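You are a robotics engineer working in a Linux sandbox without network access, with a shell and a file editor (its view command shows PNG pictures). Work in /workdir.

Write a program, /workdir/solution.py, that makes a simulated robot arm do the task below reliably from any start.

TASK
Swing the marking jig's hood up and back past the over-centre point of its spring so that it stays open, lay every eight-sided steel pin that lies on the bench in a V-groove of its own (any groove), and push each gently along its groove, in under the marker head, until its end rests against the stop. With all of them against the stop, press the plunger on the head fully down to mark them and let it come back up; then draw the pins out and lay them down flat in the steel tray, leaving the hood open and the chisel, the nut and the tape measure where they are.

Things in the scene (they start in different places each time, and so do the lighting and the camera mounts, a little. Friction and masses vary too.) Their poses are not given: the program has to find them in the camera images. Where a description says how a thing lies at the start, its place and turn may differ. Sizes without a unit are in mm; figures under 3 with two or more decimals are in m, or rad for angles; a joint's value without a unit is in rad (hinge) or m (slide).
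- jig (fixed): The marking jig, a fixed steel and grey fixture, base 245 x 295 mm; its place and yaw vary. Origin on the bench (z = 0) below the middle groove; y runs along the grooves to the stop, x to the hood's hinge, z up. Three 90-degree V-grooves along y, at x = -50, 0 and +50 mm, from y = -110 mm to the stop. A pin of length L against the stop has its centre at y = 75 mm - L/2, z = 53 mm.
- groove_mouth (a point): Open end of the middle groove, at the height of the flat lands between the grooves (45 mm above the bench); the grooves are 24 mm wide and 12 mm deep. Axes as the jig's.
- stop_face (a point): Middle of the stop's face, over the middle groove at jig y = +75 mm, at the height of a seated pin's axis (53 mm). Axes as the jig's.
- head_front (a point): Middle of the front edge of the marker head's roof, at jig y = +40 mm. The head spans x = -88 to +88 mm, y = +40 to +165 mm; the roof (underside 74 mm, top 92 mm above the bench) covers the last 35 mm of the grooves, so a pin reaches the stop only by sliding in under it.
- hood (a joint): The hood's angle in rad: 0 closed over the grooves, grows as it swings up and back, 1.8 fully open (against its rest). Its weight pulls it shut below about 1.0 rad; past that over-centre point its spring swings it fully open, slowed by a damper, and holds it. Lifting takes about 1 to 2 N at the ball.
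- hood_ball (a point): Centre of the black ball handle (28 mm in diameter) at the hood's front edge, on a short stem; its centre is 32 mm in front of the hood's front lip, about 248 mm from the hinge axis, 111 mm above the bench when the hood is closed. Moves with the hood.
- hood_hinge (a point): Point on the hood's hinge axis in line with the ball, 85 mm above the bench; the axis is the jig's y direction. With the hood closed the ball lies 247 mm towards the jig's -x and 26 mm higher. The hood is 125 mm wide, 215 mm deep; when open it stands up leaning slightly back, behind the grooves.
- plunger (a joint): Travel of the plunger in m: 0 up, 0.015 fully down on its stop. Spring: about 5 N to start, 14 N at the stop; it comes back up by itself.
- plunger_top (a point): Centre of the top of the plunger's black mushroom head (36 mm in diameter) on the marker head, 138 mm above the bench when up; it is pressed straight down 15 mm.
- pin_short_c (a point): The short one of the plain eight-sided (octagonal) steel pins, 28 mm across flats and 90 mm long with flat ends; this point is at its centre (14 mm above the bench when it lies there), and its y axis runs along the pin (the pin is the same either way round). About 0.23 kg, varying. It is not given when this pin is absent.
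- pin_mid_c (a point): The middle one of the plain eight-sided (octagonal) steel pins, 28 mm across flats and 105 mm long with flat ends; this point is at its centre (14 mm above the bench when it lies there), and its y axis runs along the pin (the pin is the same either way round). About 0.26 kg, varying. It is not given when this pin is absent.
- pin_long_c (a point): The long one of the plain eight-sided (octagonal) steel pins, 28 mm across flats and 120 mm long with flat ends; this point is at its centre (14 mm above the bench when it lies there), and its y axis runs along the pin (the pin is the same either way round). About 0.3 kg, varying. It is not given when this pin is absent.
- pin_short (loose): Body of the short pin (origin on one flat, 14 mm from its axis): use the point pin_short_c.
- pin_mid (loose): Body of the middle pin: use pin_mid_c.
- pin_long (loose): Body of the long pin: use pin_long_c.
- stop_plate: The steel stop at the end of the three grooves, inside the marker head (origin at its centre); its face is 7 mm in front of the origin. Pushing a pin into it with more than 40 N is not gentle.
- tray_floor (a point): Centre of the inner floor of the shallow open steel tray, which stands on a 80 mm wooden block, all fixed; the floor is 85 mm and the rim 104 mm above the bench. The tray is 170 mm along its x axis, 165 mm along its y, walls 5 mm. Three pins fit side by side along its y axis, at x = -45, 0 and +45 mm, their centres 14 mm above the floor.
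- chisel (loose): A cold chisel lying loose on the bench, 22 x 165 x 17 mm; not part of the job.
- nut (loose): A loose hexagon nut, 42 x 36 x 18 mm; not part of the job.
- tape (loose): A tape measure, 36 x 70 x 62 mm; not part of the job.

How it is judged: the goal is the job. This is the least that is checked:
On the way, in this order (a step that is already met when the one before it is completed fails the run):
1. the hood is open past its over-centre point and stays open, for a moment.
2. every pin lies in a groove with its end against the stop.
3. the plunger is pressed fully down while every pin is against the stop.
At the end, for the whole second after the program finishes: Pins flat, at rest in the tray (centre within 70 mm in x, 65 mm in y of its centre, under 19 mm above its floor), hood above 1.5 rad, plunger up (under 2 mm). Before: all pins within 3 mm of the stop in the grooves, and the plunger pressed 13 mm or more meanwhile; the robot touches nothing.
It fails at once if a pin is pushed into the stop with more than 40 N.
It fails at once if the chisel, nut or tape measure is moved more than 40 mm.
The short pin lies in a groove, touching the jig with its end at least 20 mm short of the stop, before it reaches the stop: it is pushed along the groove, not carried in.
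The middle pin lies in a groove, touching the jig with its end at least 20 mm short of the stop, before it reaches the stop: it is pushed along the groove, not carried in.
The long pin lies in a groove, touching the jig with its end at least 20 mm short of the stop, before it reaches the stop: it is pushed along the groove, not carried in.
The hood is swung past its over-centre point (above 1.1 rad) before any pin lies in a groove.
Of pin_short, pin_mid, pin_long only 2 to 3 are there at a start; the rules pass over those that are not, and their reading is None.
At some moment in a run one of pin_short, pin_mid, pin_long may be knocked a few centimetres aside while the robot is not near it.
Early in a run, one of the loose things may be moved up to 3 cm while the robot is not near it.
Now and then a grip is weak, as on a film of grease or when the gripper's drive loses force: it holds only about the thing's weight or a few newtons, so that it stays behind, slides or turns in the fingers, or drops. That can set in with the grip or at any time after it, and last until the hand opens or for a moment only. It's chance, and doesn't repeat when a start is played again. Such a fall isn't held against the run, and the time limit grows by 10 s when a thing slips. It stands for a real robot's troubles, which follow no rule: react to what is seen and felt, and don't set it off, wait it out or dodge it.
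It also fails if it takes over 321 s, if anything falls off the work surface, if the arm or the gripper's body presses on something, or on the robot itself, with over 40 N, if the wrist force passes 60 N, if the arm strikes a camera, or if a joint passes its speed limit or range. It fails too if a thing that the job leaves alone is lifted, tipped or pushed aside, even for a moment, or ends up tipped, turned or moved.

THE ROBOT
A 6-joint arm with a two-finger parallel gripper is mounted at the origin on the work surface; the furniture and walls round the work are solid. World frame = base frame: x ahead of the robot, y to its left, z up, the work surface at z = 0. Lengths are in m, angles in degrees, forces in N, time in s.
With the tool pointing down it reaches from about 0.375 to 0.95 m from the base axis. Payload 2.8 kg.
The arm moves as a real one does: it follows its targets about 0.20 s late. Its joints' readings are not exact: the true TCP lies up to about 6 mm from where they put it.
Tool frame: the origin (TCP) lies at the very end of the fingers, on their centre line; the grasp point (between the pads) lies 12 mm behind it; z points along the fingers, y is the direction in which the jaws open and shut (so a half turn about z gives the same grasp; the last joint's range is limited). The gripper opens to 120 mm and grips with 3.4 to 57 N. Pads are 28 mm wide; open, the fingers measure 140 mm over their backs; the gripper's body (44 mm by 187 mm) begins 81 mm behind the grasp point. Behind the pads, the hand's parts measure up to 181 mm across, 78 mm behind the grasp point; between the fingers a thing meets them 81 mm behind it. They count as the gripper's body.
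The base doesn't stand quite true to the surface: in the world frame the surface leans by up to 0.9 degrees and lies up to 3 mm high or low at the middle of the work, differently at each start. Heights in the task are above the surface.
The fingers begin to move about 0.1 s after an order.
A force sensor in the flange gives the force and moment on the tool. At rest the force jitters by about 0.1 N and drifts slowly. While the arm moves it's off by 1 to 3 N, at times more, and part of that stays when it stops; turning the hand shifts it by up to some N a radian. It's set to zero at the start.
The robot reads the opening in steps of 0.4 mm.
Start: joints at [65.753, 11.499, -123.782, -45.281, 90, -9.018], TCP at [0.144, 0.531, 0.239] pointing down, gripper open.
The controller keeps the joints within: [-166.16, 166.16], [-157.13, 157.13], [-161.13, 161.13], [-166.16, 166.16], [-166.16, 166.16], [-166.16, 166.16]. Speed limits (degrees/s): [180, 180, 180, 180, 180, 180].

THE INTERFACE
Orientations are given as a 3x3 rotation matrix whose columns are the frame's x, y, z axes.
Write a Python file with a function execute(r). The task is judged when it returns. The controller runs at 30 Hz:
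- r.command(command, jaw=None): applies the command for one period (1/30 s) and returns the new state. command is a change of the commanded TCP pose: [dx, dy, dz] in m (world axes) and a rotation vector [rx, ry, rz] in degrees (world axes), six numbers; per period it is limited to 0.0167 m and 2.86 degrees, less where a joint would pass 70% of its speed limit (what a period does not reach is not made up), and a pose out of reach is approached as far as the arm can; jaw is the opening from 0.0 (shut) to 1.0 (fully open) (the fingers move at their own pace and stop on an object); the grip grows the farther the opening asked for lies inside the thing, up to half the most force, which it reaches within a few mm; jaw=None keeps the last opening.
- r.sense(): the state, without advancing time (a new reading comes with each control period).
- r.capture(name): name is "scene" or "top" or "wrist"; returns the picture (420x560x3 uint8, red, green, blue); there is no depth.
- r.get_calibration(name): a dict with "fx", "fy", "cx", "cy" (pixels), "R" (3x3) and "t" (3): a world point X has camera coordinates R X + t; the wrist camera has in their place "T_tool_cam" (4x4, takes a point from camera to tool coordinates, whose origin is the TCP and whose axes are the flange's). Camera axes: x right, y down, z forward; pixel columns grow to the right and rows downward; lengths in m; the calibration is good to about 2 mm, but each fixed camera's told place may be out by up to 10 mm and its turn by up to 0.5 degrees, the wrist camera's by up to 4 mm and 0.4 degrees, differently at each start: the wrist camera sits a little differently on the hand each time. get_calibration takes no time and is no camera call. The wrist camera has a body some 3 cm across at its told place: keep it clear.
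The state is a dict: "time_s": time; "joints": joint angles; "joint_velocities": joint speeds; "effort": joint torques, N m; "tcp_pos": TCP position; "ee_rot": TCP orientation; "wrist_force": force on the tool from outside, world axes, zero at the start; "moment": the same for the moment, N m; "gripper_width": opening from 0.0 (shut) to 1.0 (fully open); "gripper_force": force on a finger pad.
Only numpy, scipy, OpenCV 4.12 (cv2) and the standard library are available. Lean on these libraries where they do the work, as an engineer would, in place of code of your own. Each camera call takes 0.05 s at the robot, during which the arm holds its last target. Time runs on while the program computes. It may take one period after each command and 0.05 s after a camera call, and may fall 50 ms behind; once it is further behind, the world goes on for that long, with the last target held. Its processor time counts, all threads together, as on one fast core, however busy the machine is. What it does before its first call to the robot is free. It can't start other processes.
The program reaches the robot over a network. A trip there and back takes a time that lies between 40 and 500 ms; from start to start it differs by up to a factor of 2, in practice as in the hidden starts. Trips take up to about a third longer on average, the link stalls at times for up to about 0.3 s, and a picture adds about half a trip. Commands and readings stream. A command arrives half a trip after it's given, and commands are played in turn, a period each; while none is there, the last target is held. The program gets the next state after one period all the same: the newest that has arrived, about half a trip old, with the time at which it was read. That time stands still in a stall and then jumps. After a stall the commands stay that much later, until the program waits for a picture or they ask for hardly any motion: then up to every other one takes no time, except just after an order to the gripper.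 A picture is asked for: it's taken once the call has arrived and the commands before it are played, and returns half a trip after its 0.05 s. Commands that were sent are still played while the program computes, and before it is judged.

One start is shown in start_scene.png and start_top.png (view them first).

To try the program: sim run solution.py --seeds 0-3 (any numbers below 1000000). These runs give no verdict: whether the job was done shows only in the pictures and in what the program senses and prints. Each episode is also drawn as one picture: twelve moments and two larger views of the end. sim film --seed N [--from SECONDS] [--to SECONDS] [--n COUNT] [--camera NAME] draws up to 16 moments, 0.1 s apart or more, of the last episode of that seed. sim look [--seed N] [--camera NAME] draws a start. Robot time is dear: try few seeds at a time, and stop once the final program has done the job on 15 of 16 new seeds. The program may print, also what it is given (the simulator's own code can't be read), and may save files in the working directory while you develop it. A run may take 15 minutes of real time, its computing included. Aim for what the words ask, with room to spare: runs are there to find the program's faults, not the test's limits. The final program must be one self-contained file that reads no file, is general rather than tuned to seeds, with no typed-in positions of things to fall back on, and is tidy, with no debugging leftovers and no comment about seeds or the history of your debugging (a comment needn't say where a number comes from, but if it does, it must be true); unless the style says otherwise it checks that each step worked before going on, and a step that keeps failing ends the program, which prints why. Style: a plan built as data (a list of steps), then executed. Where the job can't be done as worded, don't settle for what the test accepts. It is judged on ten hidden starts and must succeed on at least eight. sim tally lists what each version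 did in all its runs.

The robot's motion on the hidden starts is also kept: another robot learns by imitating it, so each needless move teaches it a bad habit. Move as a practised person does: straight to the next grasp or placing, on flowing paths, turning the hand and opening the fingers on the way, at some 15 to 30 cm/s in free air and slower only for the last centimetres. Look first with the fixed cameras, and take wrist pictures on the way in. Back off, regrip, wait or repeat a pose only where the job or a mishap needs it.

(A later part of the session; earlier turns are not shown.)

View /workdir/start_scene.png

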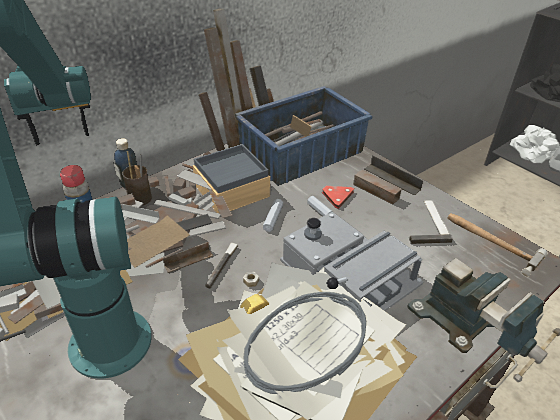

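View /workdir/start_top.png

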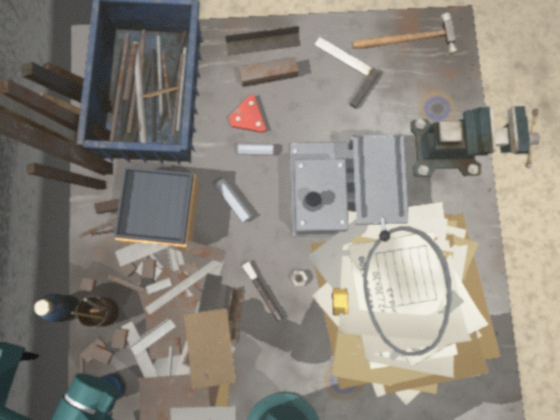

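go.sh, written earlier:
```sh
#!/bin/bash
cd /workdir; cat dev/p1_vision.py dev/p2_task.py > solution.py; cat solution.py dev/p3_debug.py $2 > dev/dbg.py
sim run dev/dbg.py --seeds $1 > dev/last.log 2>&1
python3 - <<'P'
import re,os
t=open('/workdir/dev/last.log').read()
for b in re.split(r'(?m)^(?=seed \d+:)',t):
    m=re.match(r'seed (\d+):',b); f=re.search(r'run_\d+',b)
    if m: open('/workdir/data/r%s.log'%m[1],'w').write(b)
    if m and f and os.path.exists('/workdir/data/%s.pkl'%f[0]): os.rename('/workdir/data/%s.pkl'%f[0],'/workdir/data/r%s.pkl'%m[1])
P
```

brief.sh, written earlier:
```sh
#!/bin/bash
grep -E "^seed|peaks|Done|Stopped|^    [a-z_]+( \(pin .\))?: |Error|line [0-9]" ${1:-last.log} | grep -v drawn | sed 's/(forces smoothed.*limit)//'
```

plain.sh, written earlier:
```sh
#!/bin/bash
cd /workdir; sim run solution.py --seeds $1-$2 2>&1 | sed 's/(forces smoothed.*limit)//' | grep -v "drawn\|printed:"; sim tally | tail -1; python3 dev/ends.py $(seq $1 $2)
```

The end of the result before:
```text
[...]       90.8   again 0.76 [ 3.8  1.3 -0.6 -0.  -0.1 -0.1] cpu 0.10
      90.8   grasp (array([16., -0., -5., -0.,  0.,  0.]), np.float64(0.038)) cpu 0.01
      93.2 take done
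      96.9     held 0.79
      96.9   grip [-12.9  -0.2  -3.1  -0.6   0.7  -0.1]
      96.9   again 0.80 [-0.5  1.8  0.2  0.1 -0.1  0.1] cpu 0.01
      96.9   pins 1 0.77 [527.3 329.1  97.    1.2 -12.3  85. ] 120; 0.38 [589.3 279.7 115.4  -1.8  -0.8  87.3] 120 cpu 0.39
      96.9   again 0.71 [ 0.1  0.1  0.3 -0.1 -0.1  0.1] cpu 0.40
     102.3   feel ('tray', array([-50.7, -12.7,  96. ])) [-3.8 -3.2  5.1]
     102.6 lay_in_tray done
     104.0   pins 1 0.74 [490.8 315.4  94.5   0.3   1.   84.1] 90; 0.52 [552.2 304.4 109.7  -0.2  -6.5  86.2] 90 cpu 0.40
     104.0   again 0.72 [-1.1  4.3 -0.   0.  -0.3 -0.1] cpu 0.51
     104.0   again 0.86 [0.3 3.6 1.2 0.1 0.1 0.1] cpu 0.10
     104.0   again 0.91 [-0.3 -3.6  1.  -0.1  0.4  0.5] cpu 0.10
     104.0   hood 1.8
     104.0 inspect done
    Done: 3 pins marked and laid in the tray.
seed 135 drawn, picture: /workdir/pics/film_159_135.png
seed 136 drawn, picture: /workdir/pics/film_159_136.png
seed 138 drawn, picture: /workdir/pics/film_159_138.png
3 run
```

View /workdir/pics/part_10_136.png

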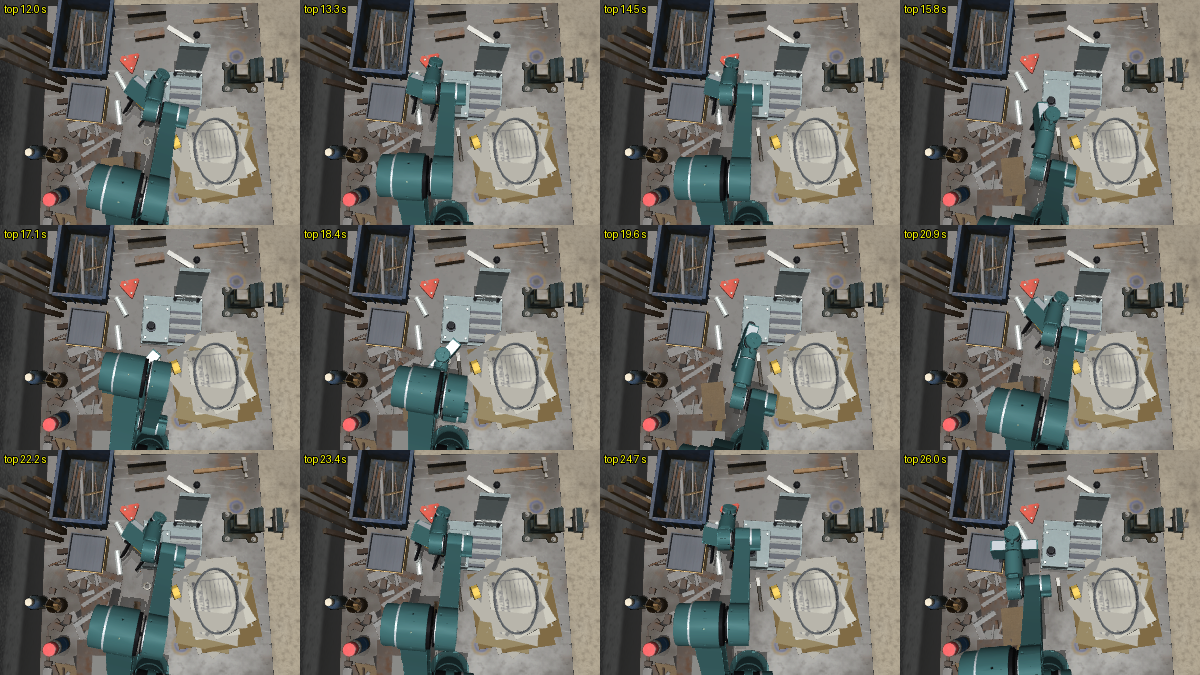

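```bash
cd /workdir; sim tally | tail -3; cd dev; python3 - <<'EOF'
exec(open('p1_vision.py').read()+open('p2_task.py').read())
from util import load
import pickle
R=[]
for i in range(56):
    d=load(i); c=d['ctop']; sc=Scene(View(d['top'],c,np.linalg.inv(pose(c['t'],c['R']))))
    R+=[p.pose[:2,3]*1e3 for p in sc.pins]
R=np.array(R); r=np.hypot(*R.T); print(R.min(0),R.max(0)); print(np.c_[R,r][np.argsort(r)[:10]].round())
import cv2
ims=[]
for s in (135,136,138):
    P=pickle.load(open('../data/r%d.pkl'%s,'rb'))['pics']; T=[p[1] for p in P if p[0]=='top']
    import glob,os
    e=cv2.imread(max(glob.glob('../pics/film_*_%d.png'%s),key=os.path.getmtime))[675:,600:]; e=cv2.resize(e,(560,420))
    ims.append(np.vstack([cv2.resize(x[180:380,200:420],None,fx=2.5,fy=2.5) for x in (T[0][...,::-1],e)]))
cv2.imwrite('../pics/a.png',np.hstack(ims))
EOF
python3 show.py 136 11 14; cp ../pics/z.png ../pics/b.png;  python3 show.py 135 70 80; python3 bump.py 136 16.5 18.2 4
```

View /workdir/pics/a.png

View /workdir/pics/b.png

View /workdir/pics/z.png

```text
version 30, dev/dbg.py: 1 runs, on seeds 134; peak wrist force 56 N, highest fall 3 mm, largest shift of a thing to be left alone 0 mm
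version 31, dev/dbg.py: 4 runs, on seeds 134-136,138; peak wrist force 38 N, highest fall 6 mm, largest shift of a thing to be left alone 28 mm
version 32, solution.py as it stands: 4 runs, on seeds 135-138; peak wrist force 33 N, highest fall 4 mm, largest shift of a thing to be left alone 26 mm
[410.61079407   5.96591187] [707.75       223.08441162]
[[411.  99. 422.]
 [426.  73. 432.]
 [437.   6. 437.]
 [436.  46. 438.]
 [437.  38. 439.]
 [436.  52. 439.]
 [433.  80. 441.]
 [439.  41. 441.]
 [447.  16. 447.]
 [442.  85. 450.]]
16.53 [343.2  38.6  79.2] [  -2.9    0.4 -128.3] F [2.5 0.4 1. ] M [-0.1 -0.1  0.1] w 72 g 0 
16.67 [342.8  37.1  64.7] [  -2.2   -0.3 -130.4] F [1.9 0.8 0.9] M [-0.  -0.   0.1] w 72 g 0 
16.80 [339.1  37.   50. ] [  -2.3   -0.8 -131.1] F [ 2.3 -0.7  1.4] M [0.1 0.5 0. ] w 72 g 0 
16.93 [338.5  37.   38.9] [  -2.2   -0.9 -131.3] F [1.4 0.5 0.8] M [ 0.1 -0.1  0. ] w 72 g 0 
17.07 [338.7  36.9  30.1] [  -2.2   -0.8 -131.3] F [ 1.4 -0.4  1.5] M [0.1 0.2 0.3] w 72 g 0 
17.20 [339.4  36.4  23. ] [  -2.    -0.8 -131.3] F [ 2.5 -1.  -1.3] M [-3.2 -0.9  0. ] w 72 g 1 
17.33 [340.6  36.2  18.1] [  -1.6   -0.6 -131.4] F [-4.6  0.9 26.1] M [-2.1  4.  -0.3] w 72 g 13 
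17.47 [350.5  35.9  18. ] [  -1.8   -1.  -131.4] F [-5.9 -1.9 31.8] M [-7.6  6.3 -1. ] w 72 g 15 
17.60 [371.2  37.6  23.8] [  -2.7   -1.2 -131.3] F [ 2.9 -0.9  1.2] M [-0.3 -1.4  0.2] w 72 g 0 
17.73 [378.3  38.3  27.7] [  -2.9   -1.3 -131.3] F [ 2.  -0.   0.4] M [ 0.  -0.6  0. ] w 72 g 0 
17.87 [378.5  39.1  28.1] [  -3.3   -1.5 -131.3] F [ 0.8 -0.1  0.1] M [ 0.  -0.6  0.3] w 72 g 0 
18.00 [378.6  39.4  28.5] [  -3.4   -1.5 -131.3] F [0.9 0.4 0.1] M [-0.1 -0.4 -0.1] w 72 g 0 
18.13 [379.2  39.5  31.5] [  -3.4   -1.5 -131.3] F [ 2.6  0.5 -0.3] M [-0.2 -0.1 -0.1] w 72 g 0
```

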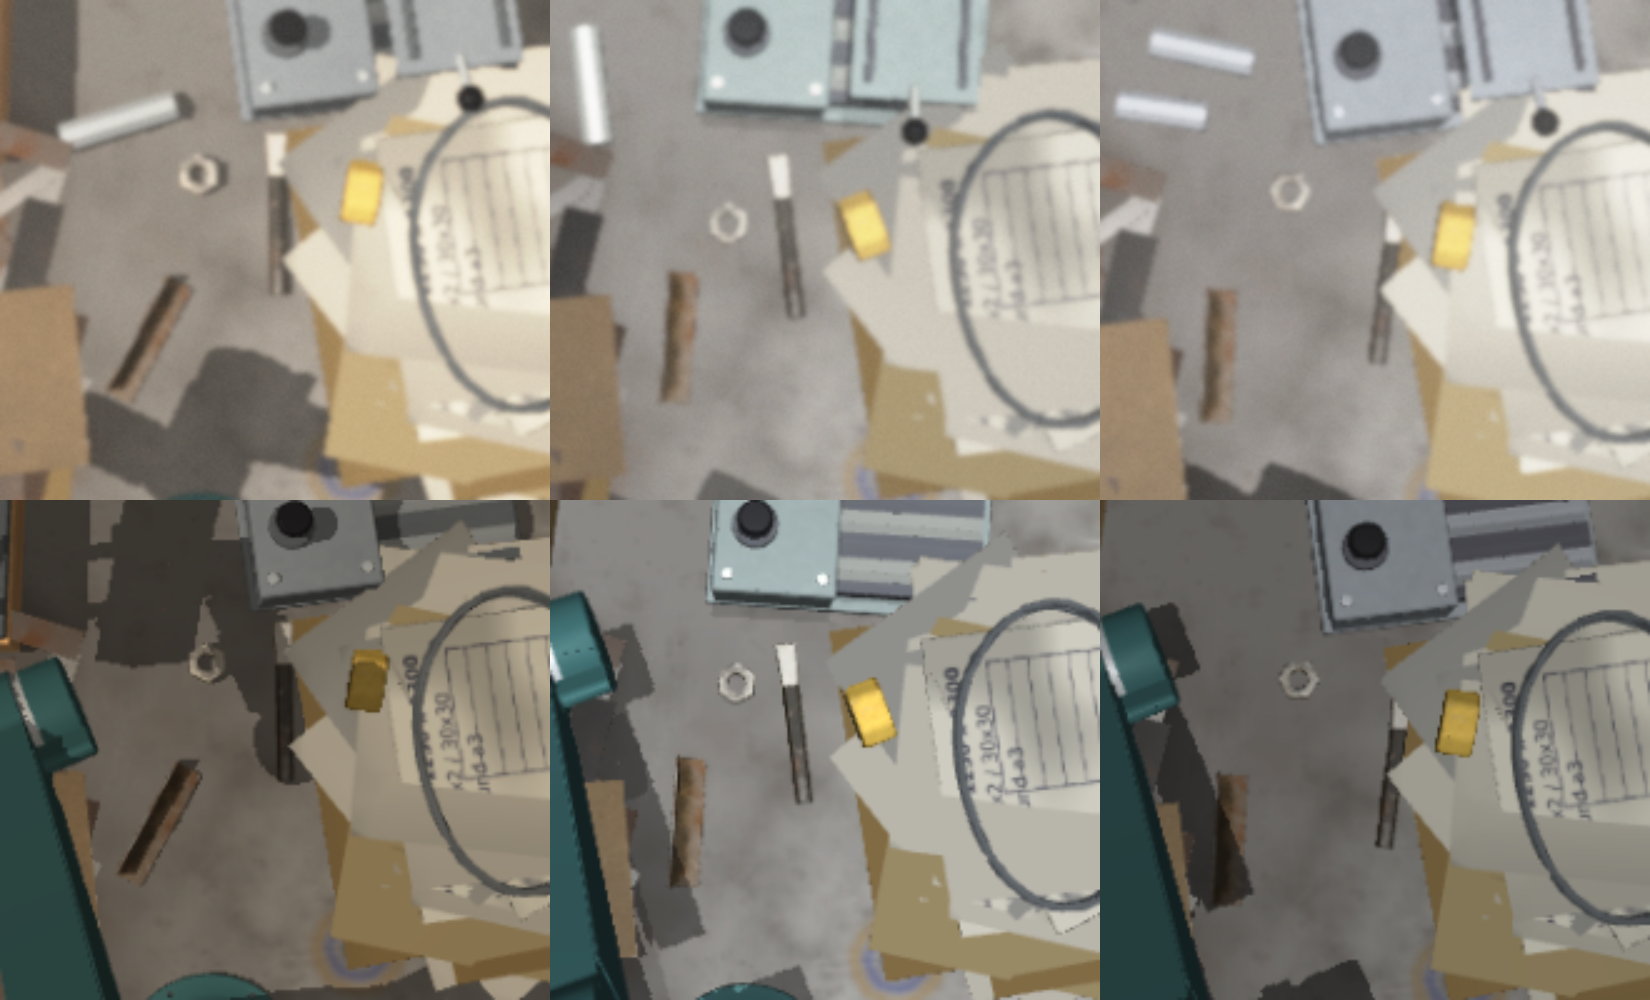

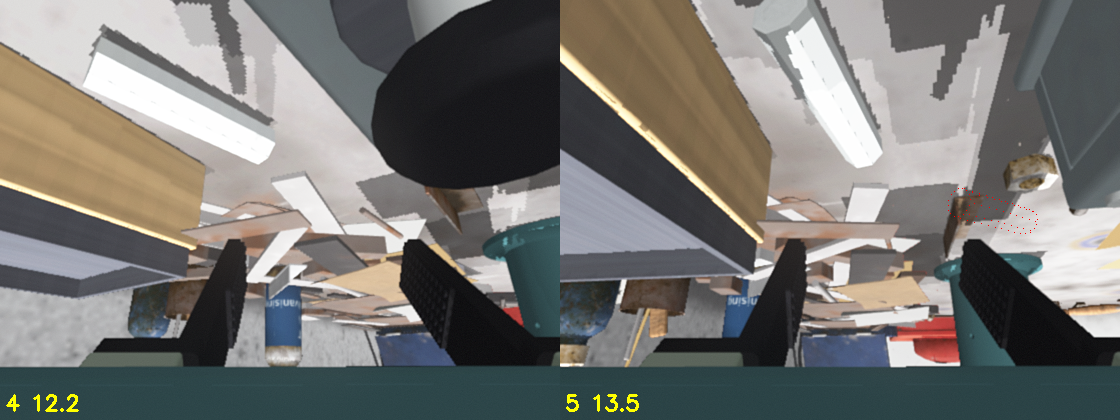

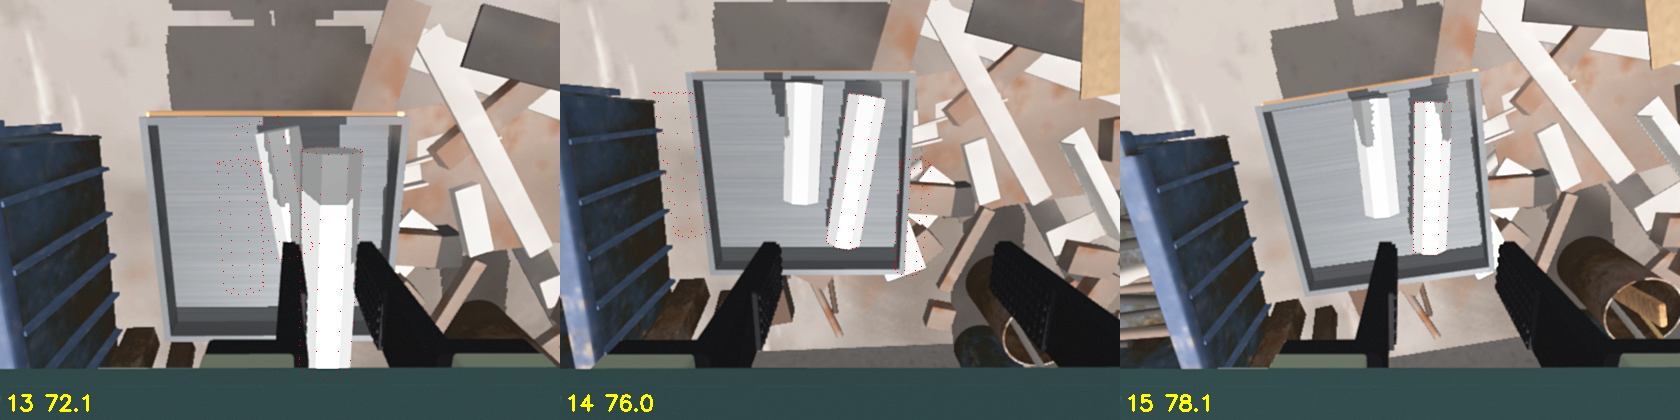

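```bash
cd /workdir/dev; cat > e28.py <<'EOF'
from ed import *
v('''def find_covered_pin(views, guesses, lengths, tint):
    """The level pose, near one of the guesses, that best explains the bits of steel and of edges that show."""
''','''def find_covered_pin(views, guesses, lengths, tint, possible):
    """The possible level pose, near one of the guesses, that best explains the bits of steel and edges that show."""
''')
v('''    def best(length, poses, tolerance):
''','''    def best(length, poses, tolerance):
        poses = poses[possible(poses)]
''')
v('''    shares, rough = steel(lengths[0], guesses), []
''','''    guesses = guesses[possible(guesses)]
    shares, rough = steel(lengths[0], guesses), []
''')
v("        T = near[steel(lengths[-1], near).argmax()]\n","        T = near[(steel(lengths[-1], near) + possible(near)).argmax()]\n".replace("(steel(lengths[-1], near) + possible(near))","np.where(possible(near), steel(lengths[-1], near), -1)"))
v('''WORK_AREA = mm((300, -330, -100), (900, 330, 200))
''','''WORK_AREA = mm((300, -330, -100), (900, 330, 200))
INNER_REACH = 0.39  # from the base's axis, for a grip from above with room to spare
''')
t.block('    def covered_pin(self','    def stray_pins','''    def covered_pin(self, views, pin, lengths):
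        """The best sighting under the scrap of a pin that is none of the others."""
        def possible(poses):
            centres = poses[:, :3, 3]
            return (self.on_free_bench(centres) & (np.linalg.norm(centres[:, :2], axis=1) > INNER_REACH)
                    & (centres[:, 1] > corner[1] - 0.12))

        corner = self.scrap_corner()
        bodies = [apply(other.pose, box_corners(other.box * (1.15, 1.3, 1.3))) for other in self.others(pin)]
        bodies += [apply(self.tray, surface_points(TRAY_BOX, 0.03))]
        bodies += [apply(self.jig, surface_points(box, 0.02)) for box in (BASE_BOX, HEAD_BOX, PLUNGER_BOX)]
        guesses = pose(corner, self.jig[:3, :3]) @ nudges(range(-70, 140, 14), range(-92, 95, 14), yaw=range(0, 180, 20))
        return find_covered_pin([view.without(bodies) for view in views], guesses, lengths, self.tint, possible)

'''.replace("guesses = pose(corner, self.jig[:3, :3]) @ nudges(range(-70, 140, 14), range(-92, 95, 14), yaw=range(0, 180, 20))","grid = nudges(range(-70, 140, 14), range(-92, 95, 14), yaw=range(0, 180, 20))\n        guesses = pose(corner, self.jig[:3, :3]) @ grid"))
t('''        score, T, _ = self.sight_again(view, pin)
        if score < LIKELY - 0.1:
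            pin.known = "lost"
        elif distance(T, pin.pose) > 0.008:
            pin.pose = T
''','''        score, T, _ = self.sight_again(view, pin)
        pin.known = "exactly" if score > LIKELY - 0.1 else "lost"
        if pin.placed and distance(T, pin.pose) > 0.008:
            pin.pose = T
''')
t("else (28, -28))","else (28, -45))")
t('''            scene.follow_in_tray(view, other)
        first_choice, (place, roomy) = place, scene.place_in_tray(pin, opening)
        if distance(place, first_choice) > 0.02:
            self.travel(shifted(pin.hand_for(place), 0.065 * UP), held=pin)
''','''            scene.follow_in_tray(view, other)
            if not other.placed:  # the held pin may be hiding it, so look again from over its old place
                self.travel(shifted(self.arm.target, other.pose[:3, 3] - place[:3, 3]), held=pin)
                scene.follow_in_tray(self.look_at_held(pin), other)
        place, roomy = scene.place_in_tray(pin, opening)
        above = shifted(pin.hand_for(place), 0.065 * UP)
        if distance(above, self.arm.target) > 0.025:
            self.travel(above, held=pin)
''')
t('''    def check_tray(self):
        """The pins that have been laid in the tray must still lie flat in it."""
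        scene = self.scene
        if not all(scene.in_tray(pin) for pin in scene.pins if pin.unloaded):
''','''    def check_tray(self, pin):
        """This pin and those unloaded before it must lie flat in the tray."""
        pins = self.scene.pins
        if not all(map(self.scene.in_tray, pins[pins.index(pin):])):
''')
t("        self.check_tray()\n","        self.check_tray(scene.pins[0])\n")
t("            pin.unloaded = True\n        self.check_tray","        self.check_tray")
t("Step(Job.check_tray, back=len(unloading))","Step(Job.check_tray, len(unloading), pin)")
t("elif pin < len(pins) and not unless(job.scene, pins[pin]):","elif pin < len(pins) and not (unless and unless(job.scene, pins[pin])):")
t('''    for pin in reversed(range(3)):
''','''    for pin in reversed(range(3)):  # last in, first out
''')
EOF
python3 e28.py; awk 'length>120' p1_vision.py p2_task.py; cat > t23.py <<'EOF'
exec(open('p1_vision.py').read()+open('p2_task.py').read())
import pickle,time
np.set_printoptions(precision=0,suppress=True)
for seed in (136,114,5,6,2,7,14,1,13,10,100,102,103,104,105,106,117,124,135):
    L=pickle.load(open('../data/r%s.pkl'%seed,'rb')); P=L['pics']
    i0,cam,_,_,J=[e for e in L['ev'] if e[2]=='SHUT_JIG' and P[e[0]][0]=='wrist'][0]
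    s=P[i0][3]; mount=np.linalg.inv(pose(s['tcp_pos'],s['ee_rot']))@cam
    sc=Scene(View(P[1][1],P[1][2],np.linalg.inv(pose(P[1][2]['t'],P[1][2]['R'])))); C=J@np.linalg.inv(sc.jig)
    sc.jig=J; sc.tray=C@sc.tray
    for p in sc.pins: p.pose=C@p.pose
    def view(i):
        s=P[i][3]; hand=pose(s['tcp_pos'],s['ee_rot']); v=View(P[i][1],P[i][2],hand@mount)
        for b in hand_boxes(s['gripper_width']*.12): v.cover(apply(hand,box_corners(b)))
        return v
    low=[i for i,p in enumerate(P) if p[0]=='wrist' and p[3]['ee_rot'][2][2]>-.7][:2]
    if len(low)<2: continue
    V=[view(i) for i in low]; print(seed,len(sc.pins),end=' ')
    for k in range(2):
        t0=time.process_time(); s=sc.covered_pin(V,None,PIN_LENGTHS); print('| %.2f'%s.score,np.r_[s.pose[:3,3]*1e3,heading(s.pose)],'%.2fs'%(time.process_time()-t0),end=' ')
        sc.pins.append(Pin(s.pose,s.length))
    print()
EOF
python3 t23.py
```

```text
136 2 | 0.00 [330. 221.  13.  -2.] 0.04s | 0.00 [330. 221.  13.  -2.] 0.03s 
114 1 | 0.65 [390.  89.  11.   3.] 0.23s | 0.32 [346. 228.   8.  79.] 0.27s 
5 2 | 0.28 [345. 182.  10.  37.] 0.24s | 0.00 [321. 279.  11.  -4.] 0.04s 
6 2 | 0.49 [362. 222.  13.  79.] 0.32s | 0.00 [330. 221.  11.  -2.] 0.05s 
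2 2 | 0.53 [380. 212.  14.  91.] 0.32s | 0.00 [322. 241.  15.  -7.] 0.06s 
7 2 | 0.38 [358. 223.  15. 141.] 0.34s | 0.00 [320. 252.  15.  -5.] 0.06s 
14 2 | 0.67 [434. 157.   9. 171.] 0.32s | 0.00 [324. 227.  13.   6.] 0.05s 
1 1 | 0.54 [388. 170.  13.  25.] 0.33s | 0.00 [323. 225.  14.   8.] 0.05s 
13 2 | 0.00 [321. 266.  11.  -4.] 0.05s | 0.00 [321. 266.  11.  -4.] 0.05s 
10 2 | 0.00 [324. 227.  14.   6.] 0.05s | 0.00 [324. 227.  14.   6.] 0.05s 
100 2 | 0.27 [491. 126.   9.  59.] 0.38s | 0.00 [320. 240.  15.  -6.] 0.05s 
102 1 | 0.66 [413. 128.  11. 122.] 0.33s | 0.18 [557. 183.  14.   4.] 0.26s 
103 2 | 0.00 [324. 227.   6.   6.] 0.05s | 0.00 [324. 227.   6.   6.] 0.05s 
104 2 | 0.00 [321. 240.  14.  -6.] 0.05s | 0.00 [321. 240.  14.  -6.] 0.05s 
105 2 | 0.00 [329. 219.  16.   0.] 0.05s | 0.00 [329. 219.  16.   0.] 0.05s 
106 2 | 0.00 [330. 220.  17.  -1.] 0.06s | 0.00 [330. 220.  17.  -1.] 0.06s 
117 2 | 0.00 [330. 221.   8.  -2.] 0.05s | 0.00 [330. 221.   8.  -2.] 0.05s 
124 2 | 0.00 [326. 214.   6.   5.] 0.05s | 0.00 [326. 214.   6.   5.] 0.04s 
135 2 | 0.00 [323. 224.  13.   8.] 0.04s | 0.00 [323. 224.  13.   8.] 0.04s
```

```bash
cd /workdir/dev; ./go.sh 135,136; ./brief.sh; cd ..; sim tally | tail -2; sed -n '/mark done/,$p' data/r135.log | cut -c1-150| grep -v route
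```

```text
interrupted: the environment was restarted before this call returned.
```

Call bash:
```json
{"restart": true}
```

```bash
cd /workdir; pgrep -af "sim run" ; cmp <(cat dev/p1_vision.py dev/p2_task.py) solution.py && echo same; grep -c INNER_REACH solution.py; python3 -c "import solution" && echo imports; ls -l --time-style=full-iso dev/last.log dev/dbg.py dev/e2[5-8].py dev/*.bak; ls -lt --time-style=full-iso pics | head -8; (cd dev; ./brief.sh); timeout 30 sim tally | tail -8
```

```text
same
2
imports
-rw-r--r-- 1 agent agent 93893 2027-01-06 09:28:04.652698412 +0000 dev/dbg.py
-rw-r--r-- 1 agent agent   556 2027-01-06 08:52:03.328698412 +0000 dev/e25.py
-rw-r--r-- 1 agent agent  1107 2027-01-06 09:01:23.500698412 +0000 dev/e26.py
-rw-r--r-- 1 agent agent  3341 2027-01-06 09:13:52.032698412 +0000 dev/e27.py
-rw-r--r-- 1 agent agent  4548 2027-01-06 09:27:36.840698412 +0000 dev/e28.py
-rw-r--r-- 1 agent agent     0 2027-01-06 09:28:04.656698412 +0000 dev/last.log
-rw-r--r-- 1 agent agent 32621 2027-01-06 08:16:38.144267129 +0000 dev/p1.bak
-rw-r--r-- 1 agent agent 49489 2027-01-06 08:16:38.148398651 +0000 dev/p2.bak
total 128724
-rw-r--r-- 1 agent agent 1009553 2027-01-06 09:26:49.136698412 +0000 z.png
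-rw-r--r-- 1 agent agent  664072 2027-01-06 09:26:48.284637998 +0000 b.png
-rw-r--r-- 1 agent agent 1573950 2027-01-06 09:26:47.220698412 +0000 a.png
-rw-r--r-- 1 agent agent  907555 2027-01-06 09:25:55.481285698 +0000 film_159_138.png
-rw-r--r-- 1 agent agent  991597 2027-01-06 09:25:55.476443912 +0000 film_159_136.png
-rw-r--r-- 1 agent agent  916738 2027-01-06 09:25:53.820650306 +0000 film_159_135.png
-rw-r--r-- 1 agent agent  431661 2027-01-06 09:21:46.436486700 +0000 part_10_136.png
version 27, solution.py: 8 runs, on seeds 119-126; peak wrist force 31 N, highest fall 5 mm, largest shift of a thing to be left alone 0 mm
version 28, dev/dbg.py: 1 runs, on seeds 124; peak wrist force 20 N, highest fall 5 mm, largest shift of a thing to be left alone 0 mm
version 29, solution.py: 9 runs, on seeds 124,127-134; peak wrist force 56 N, highest fall 3 mm, largest shift of a thing to be left alone 0 mm
version 30, dev/dbg.py: 1 runs, on seeds 134; peak wrist force 56 N, highest fall 3 mm, largest shift of a thing to be left alone 0 mm
version 31, dev/dbg.py: 4 runs, on seeds 134-136,138; peak wrist force 38 N, highest fall 6 mm, largest shift of a thing to be left alone 28 mm
version 32, solution.py: 4 runs, on seeds 135-138; peak wrist force 33 N, highest fall 4 mm, largest shift of a thing to be left alone 26 mm
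version 33, dev/dbg.py: 2 runs, on seeds 135-136; peak wrist force 32 N, highest fall 0 mm, largest shift of a thing to be left alone 0 mm
The program as it stands hasn't run.
```

```bash
cd /workdir; (mkdir -p /tmp/v29 && cd /tmp/v29 && cp /workdir/dev/{ed.py,e2[0-6].py} . && cp /workdir/dev/p1.bak p1_vision.py && cp /workdir/dev/p2.bak p2_task.py && python3 e20.py && python3 -c "
from ed import *
t('scene.resting(pin), count=3, fallen=propped)','scene.resting(pin),\n'+' '*34+'count=3, fallen=propped)')" && for k in 1 2 3 4 5 6; do python3 e2$k.py; done && cat p1_vision.py p2_task.py > /workdir/dev/v29.py && echo rebuilt)
timeout 330 sim run solution.py --seeds 135,136,139,140 2>&1 | sed 's/(forces smoothed.*limit)//' | grep -v "drawn\|printed:"; timeout 20 sim tally | tail -1; python3 dev/ends.py 135 136 139 140
```

View /workdir/pics/ends.png

```text
rebuilt
seed 135: ran (78.31 s, 1.27 s of it while the program computed)
  peaks : {'wrist_N': 31.75, 'joint_speed': 0.3}
    Done: 2 pins marked and laid in the tray.
seed 136: ran (71.56 s, 2.37 s of it while the program computed)
  peaks : {'wrist_N': 27.27, 'joint_speed': 0.37}
    Done: 2 pins marked and laid in the tray.
seed 139: ran (101.61 s, 1.87 s of it while the program computed)
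  peaks : {'wrist_N': 28.25, 'joint_speed': 0.49}
    Done: 3 pins marked and laid in the tray.
seed 140: ran (95.38 s, 1.84 s of it while the program computed)
  peaks : {'wrist_N': 28.08, 'joint_speed': 0.41}
    Done: 3 pins marked and laid in the tray.
4 run
version 34, solution.py as it stands: 4 runs, on seeds 135-136,139-140; peak wrist force 32 N, highest fall 1 mm, largest shift of a thing to be left alone 0 mm
```

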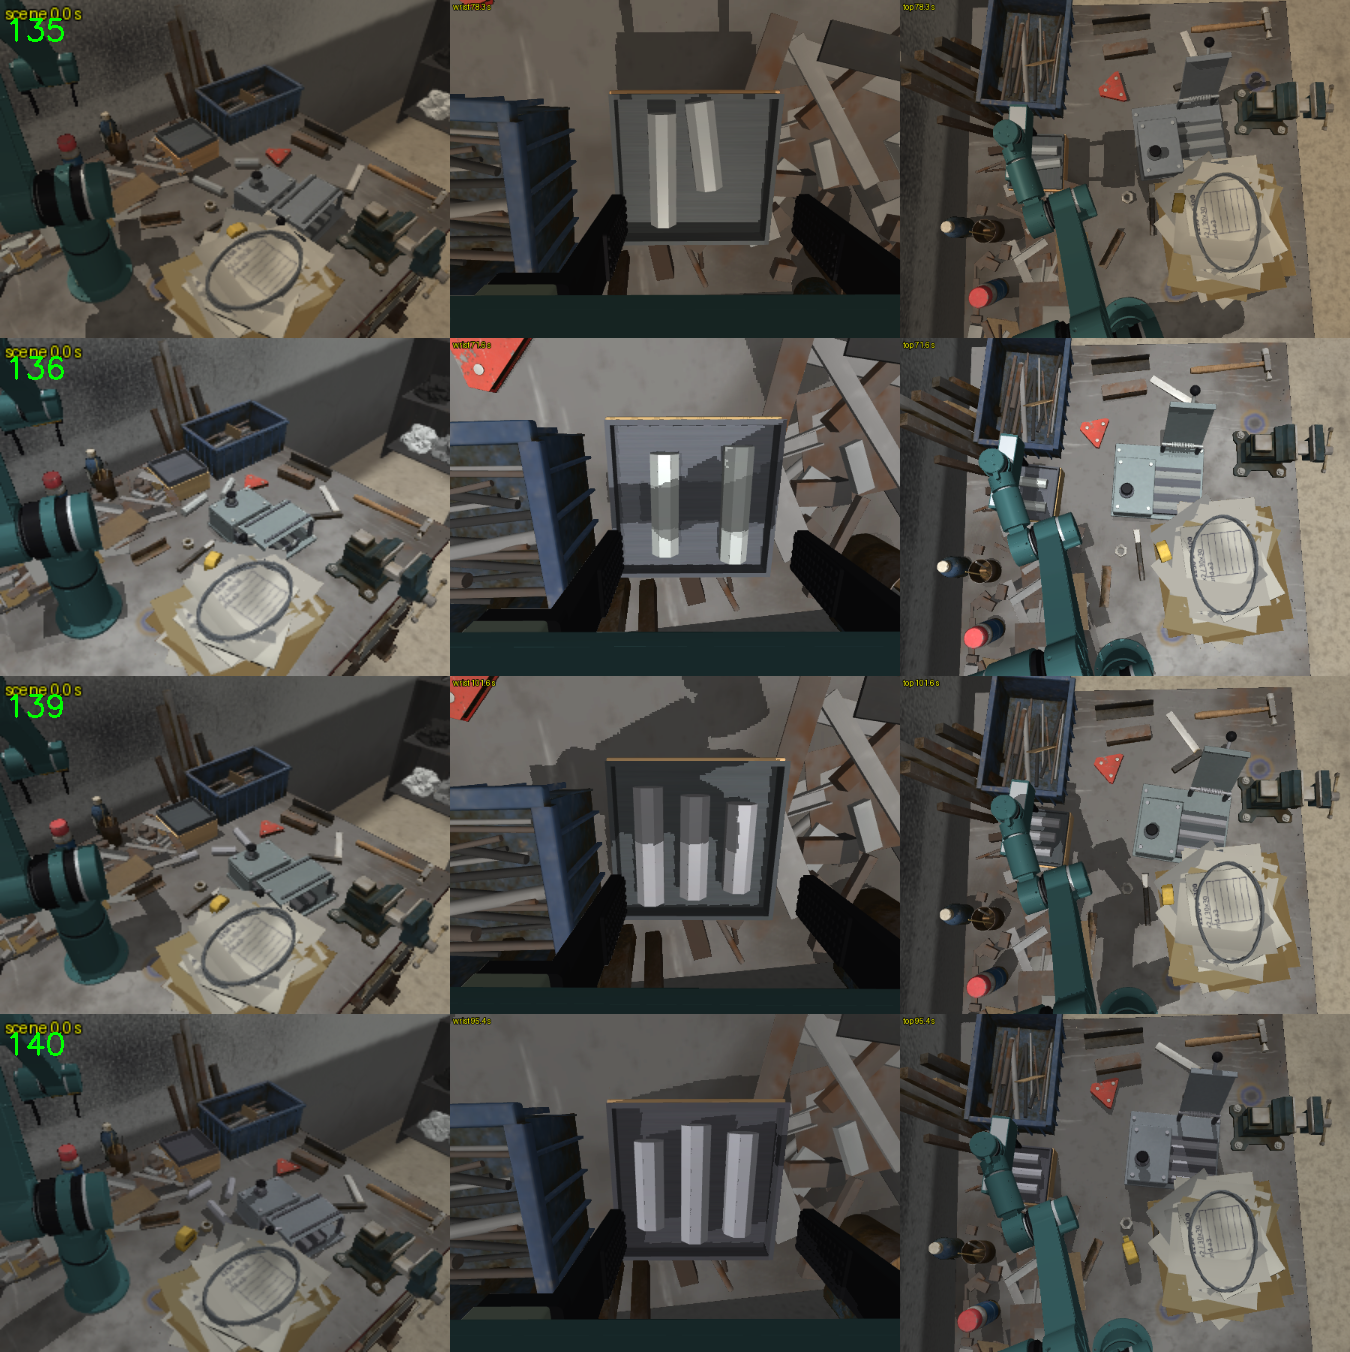

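```bash
cd /workdir; timeout 270 dev/plain.sh 141 144
```

View /workdir/pics/ends.png

```text
seed 141: ran (85.16 s, 3.18 s of it while the program computed)
  peaks : {'wrist_N': 29.53, 'joint_speed': 0.47}
    check_tray (pin 1): a pin does not lie flat in the tray.
    take (pin 2): there is no room for the fingers beside the pin.
    Done: 2 pins marked and laid in the tray.
seed 142: ran (78.15 s, 1.7 s of it while the program computed)
  peaks : {'wrist_N': 27.73, 'joint_speed': 0.33}
    Done: 2 pins marked and laid in the tray.
seed 143: ran (100.33 s, 2.29 s of it while the program computed)
  peaks : {'wrist_N': 28.12, 'joint_speed': 0.45}
    Done: 3 pins marked and laid in the tray.
seed 144: ran (73.38 s, 1.81 s of it while the program computed)
  peaks : {'wrist_N': 27.94, 'joint_speed': 0.33}
    Done: 2 pins marked and laid in the tray.
4 run
version 34, solution.py as it stands: 8 runs, on seeds 135-136,139-144; peak wrist force 32 N, highest fall 1 mm, largest shift of a thing to be left alone 0 mm
```

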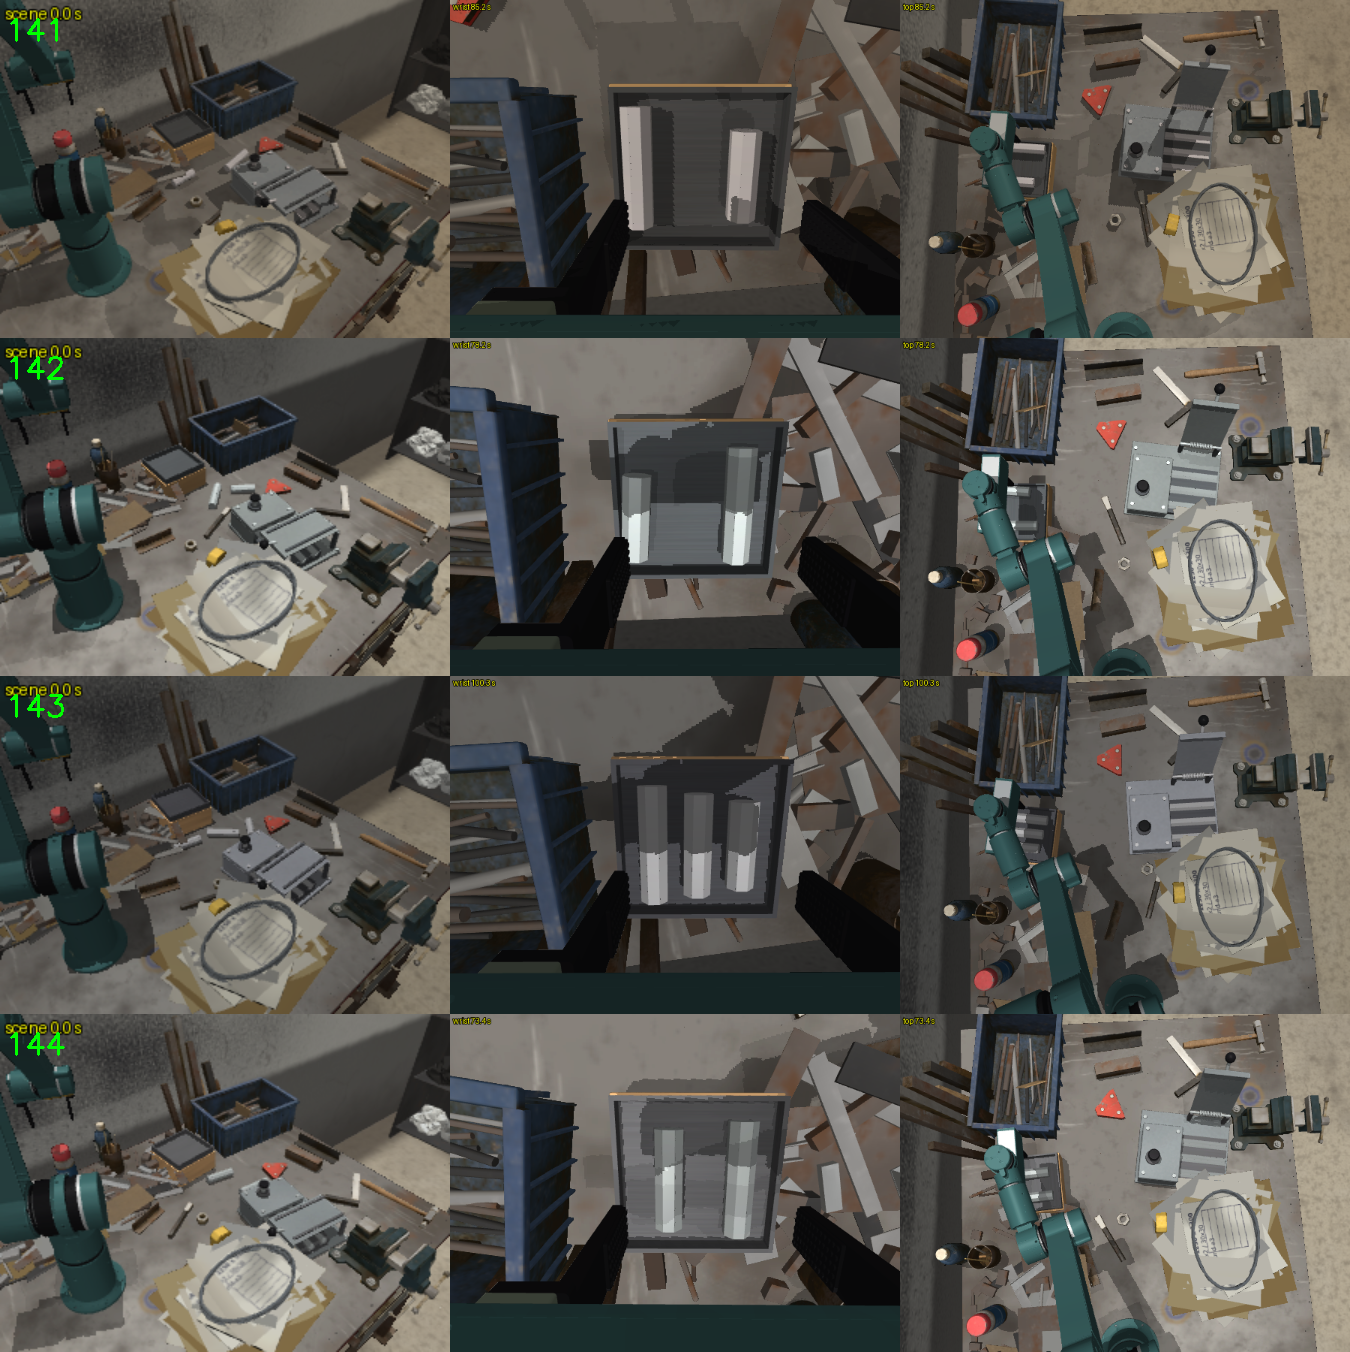

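```bash
cd /workdir; timeout 260 dev/plain.sh 145 148; awk 'length>120' solution.py; grep -nE "print\(|seed|debug|open\(|pickle|TODO" solution.py; wc -l solution.py
```

View /workdir/pics/ends.png

```text
seed 145: ran (78.87 s, 1.88 s of it while the program computed)
  peaks : {'wrist_N': 28.79, 'joint_speed': 0.33}
    Done: 2 pins marked and laid in the tray.
seed 146: ran (75.73 s, 1.58 s of it while the program computed)
  peaks : {'wrist_N': 27.6, 'joint_speed': 0.42}
    Done: 2 pins marked and laid in the tray.
seed 147: ran (100.57 s, 2.78 s of it while the program computed)
  peaks : {'wrist_N': 28.79, 'joint_speed': 0.35}
    open_hood: the hood did not swing open.
    Done: 3 pins marked and laid in the tray.
seed 148: ran (103.57 s, 3.4 s of it while the program computed)
  peaks : {'wrist_N': 27.87, 'joint_speed': 0.43}
    check_grooves: a pin is not seen to lie against the stop.
    Done: 3 pins marked and laid in the tray.
4 run
version 34, solution.py as it stands: 12 runs, on seeds 135-136,139-148; peak wrist force 32 N, highest fall 3 mm, largest shift of a thing to be left alone 0 mm
1757:        print(f"Stopped before moving: {mishap}.")
1771:            print(f"{action.__name__}{'' if pin is None else f' (pin {pin + 1})'}: {mishap}.")
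1773:                print(f"Stopped: this step failed {ATTEMPTS} times.")
1777:    print(f"Done: {len(pins)} pins marked and laid in the tray.")
1777 solution.py
```

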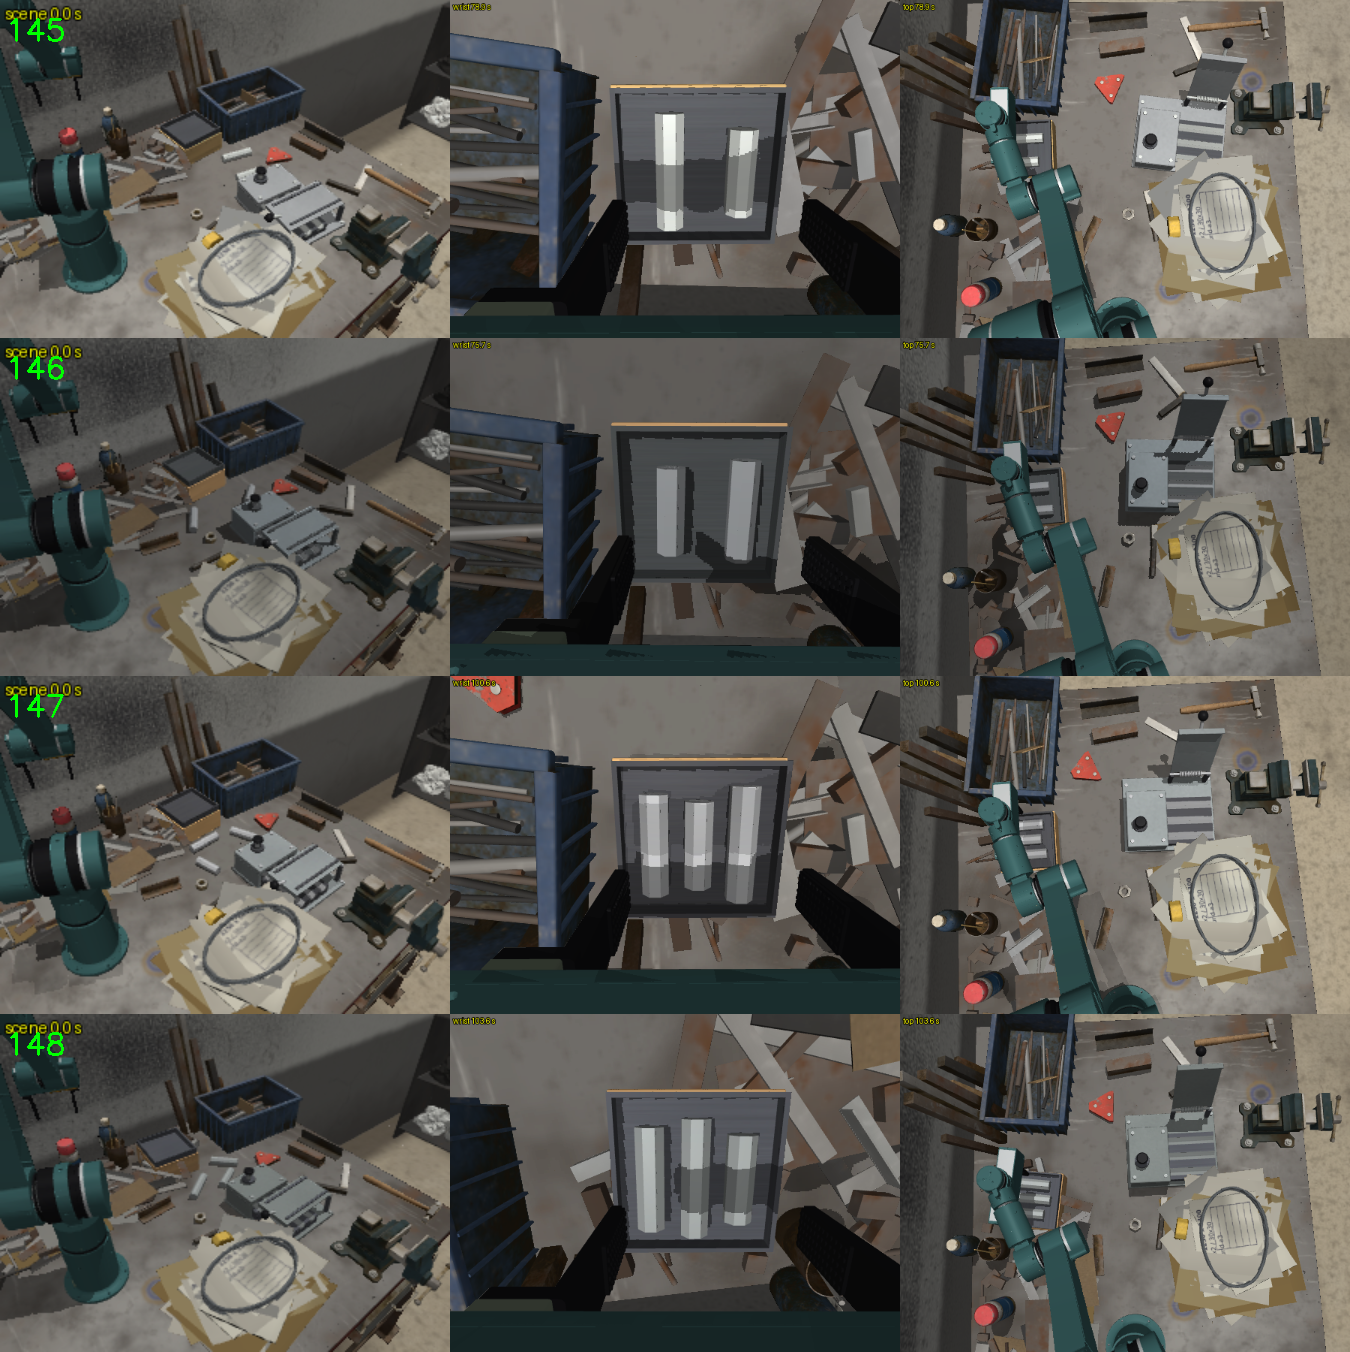

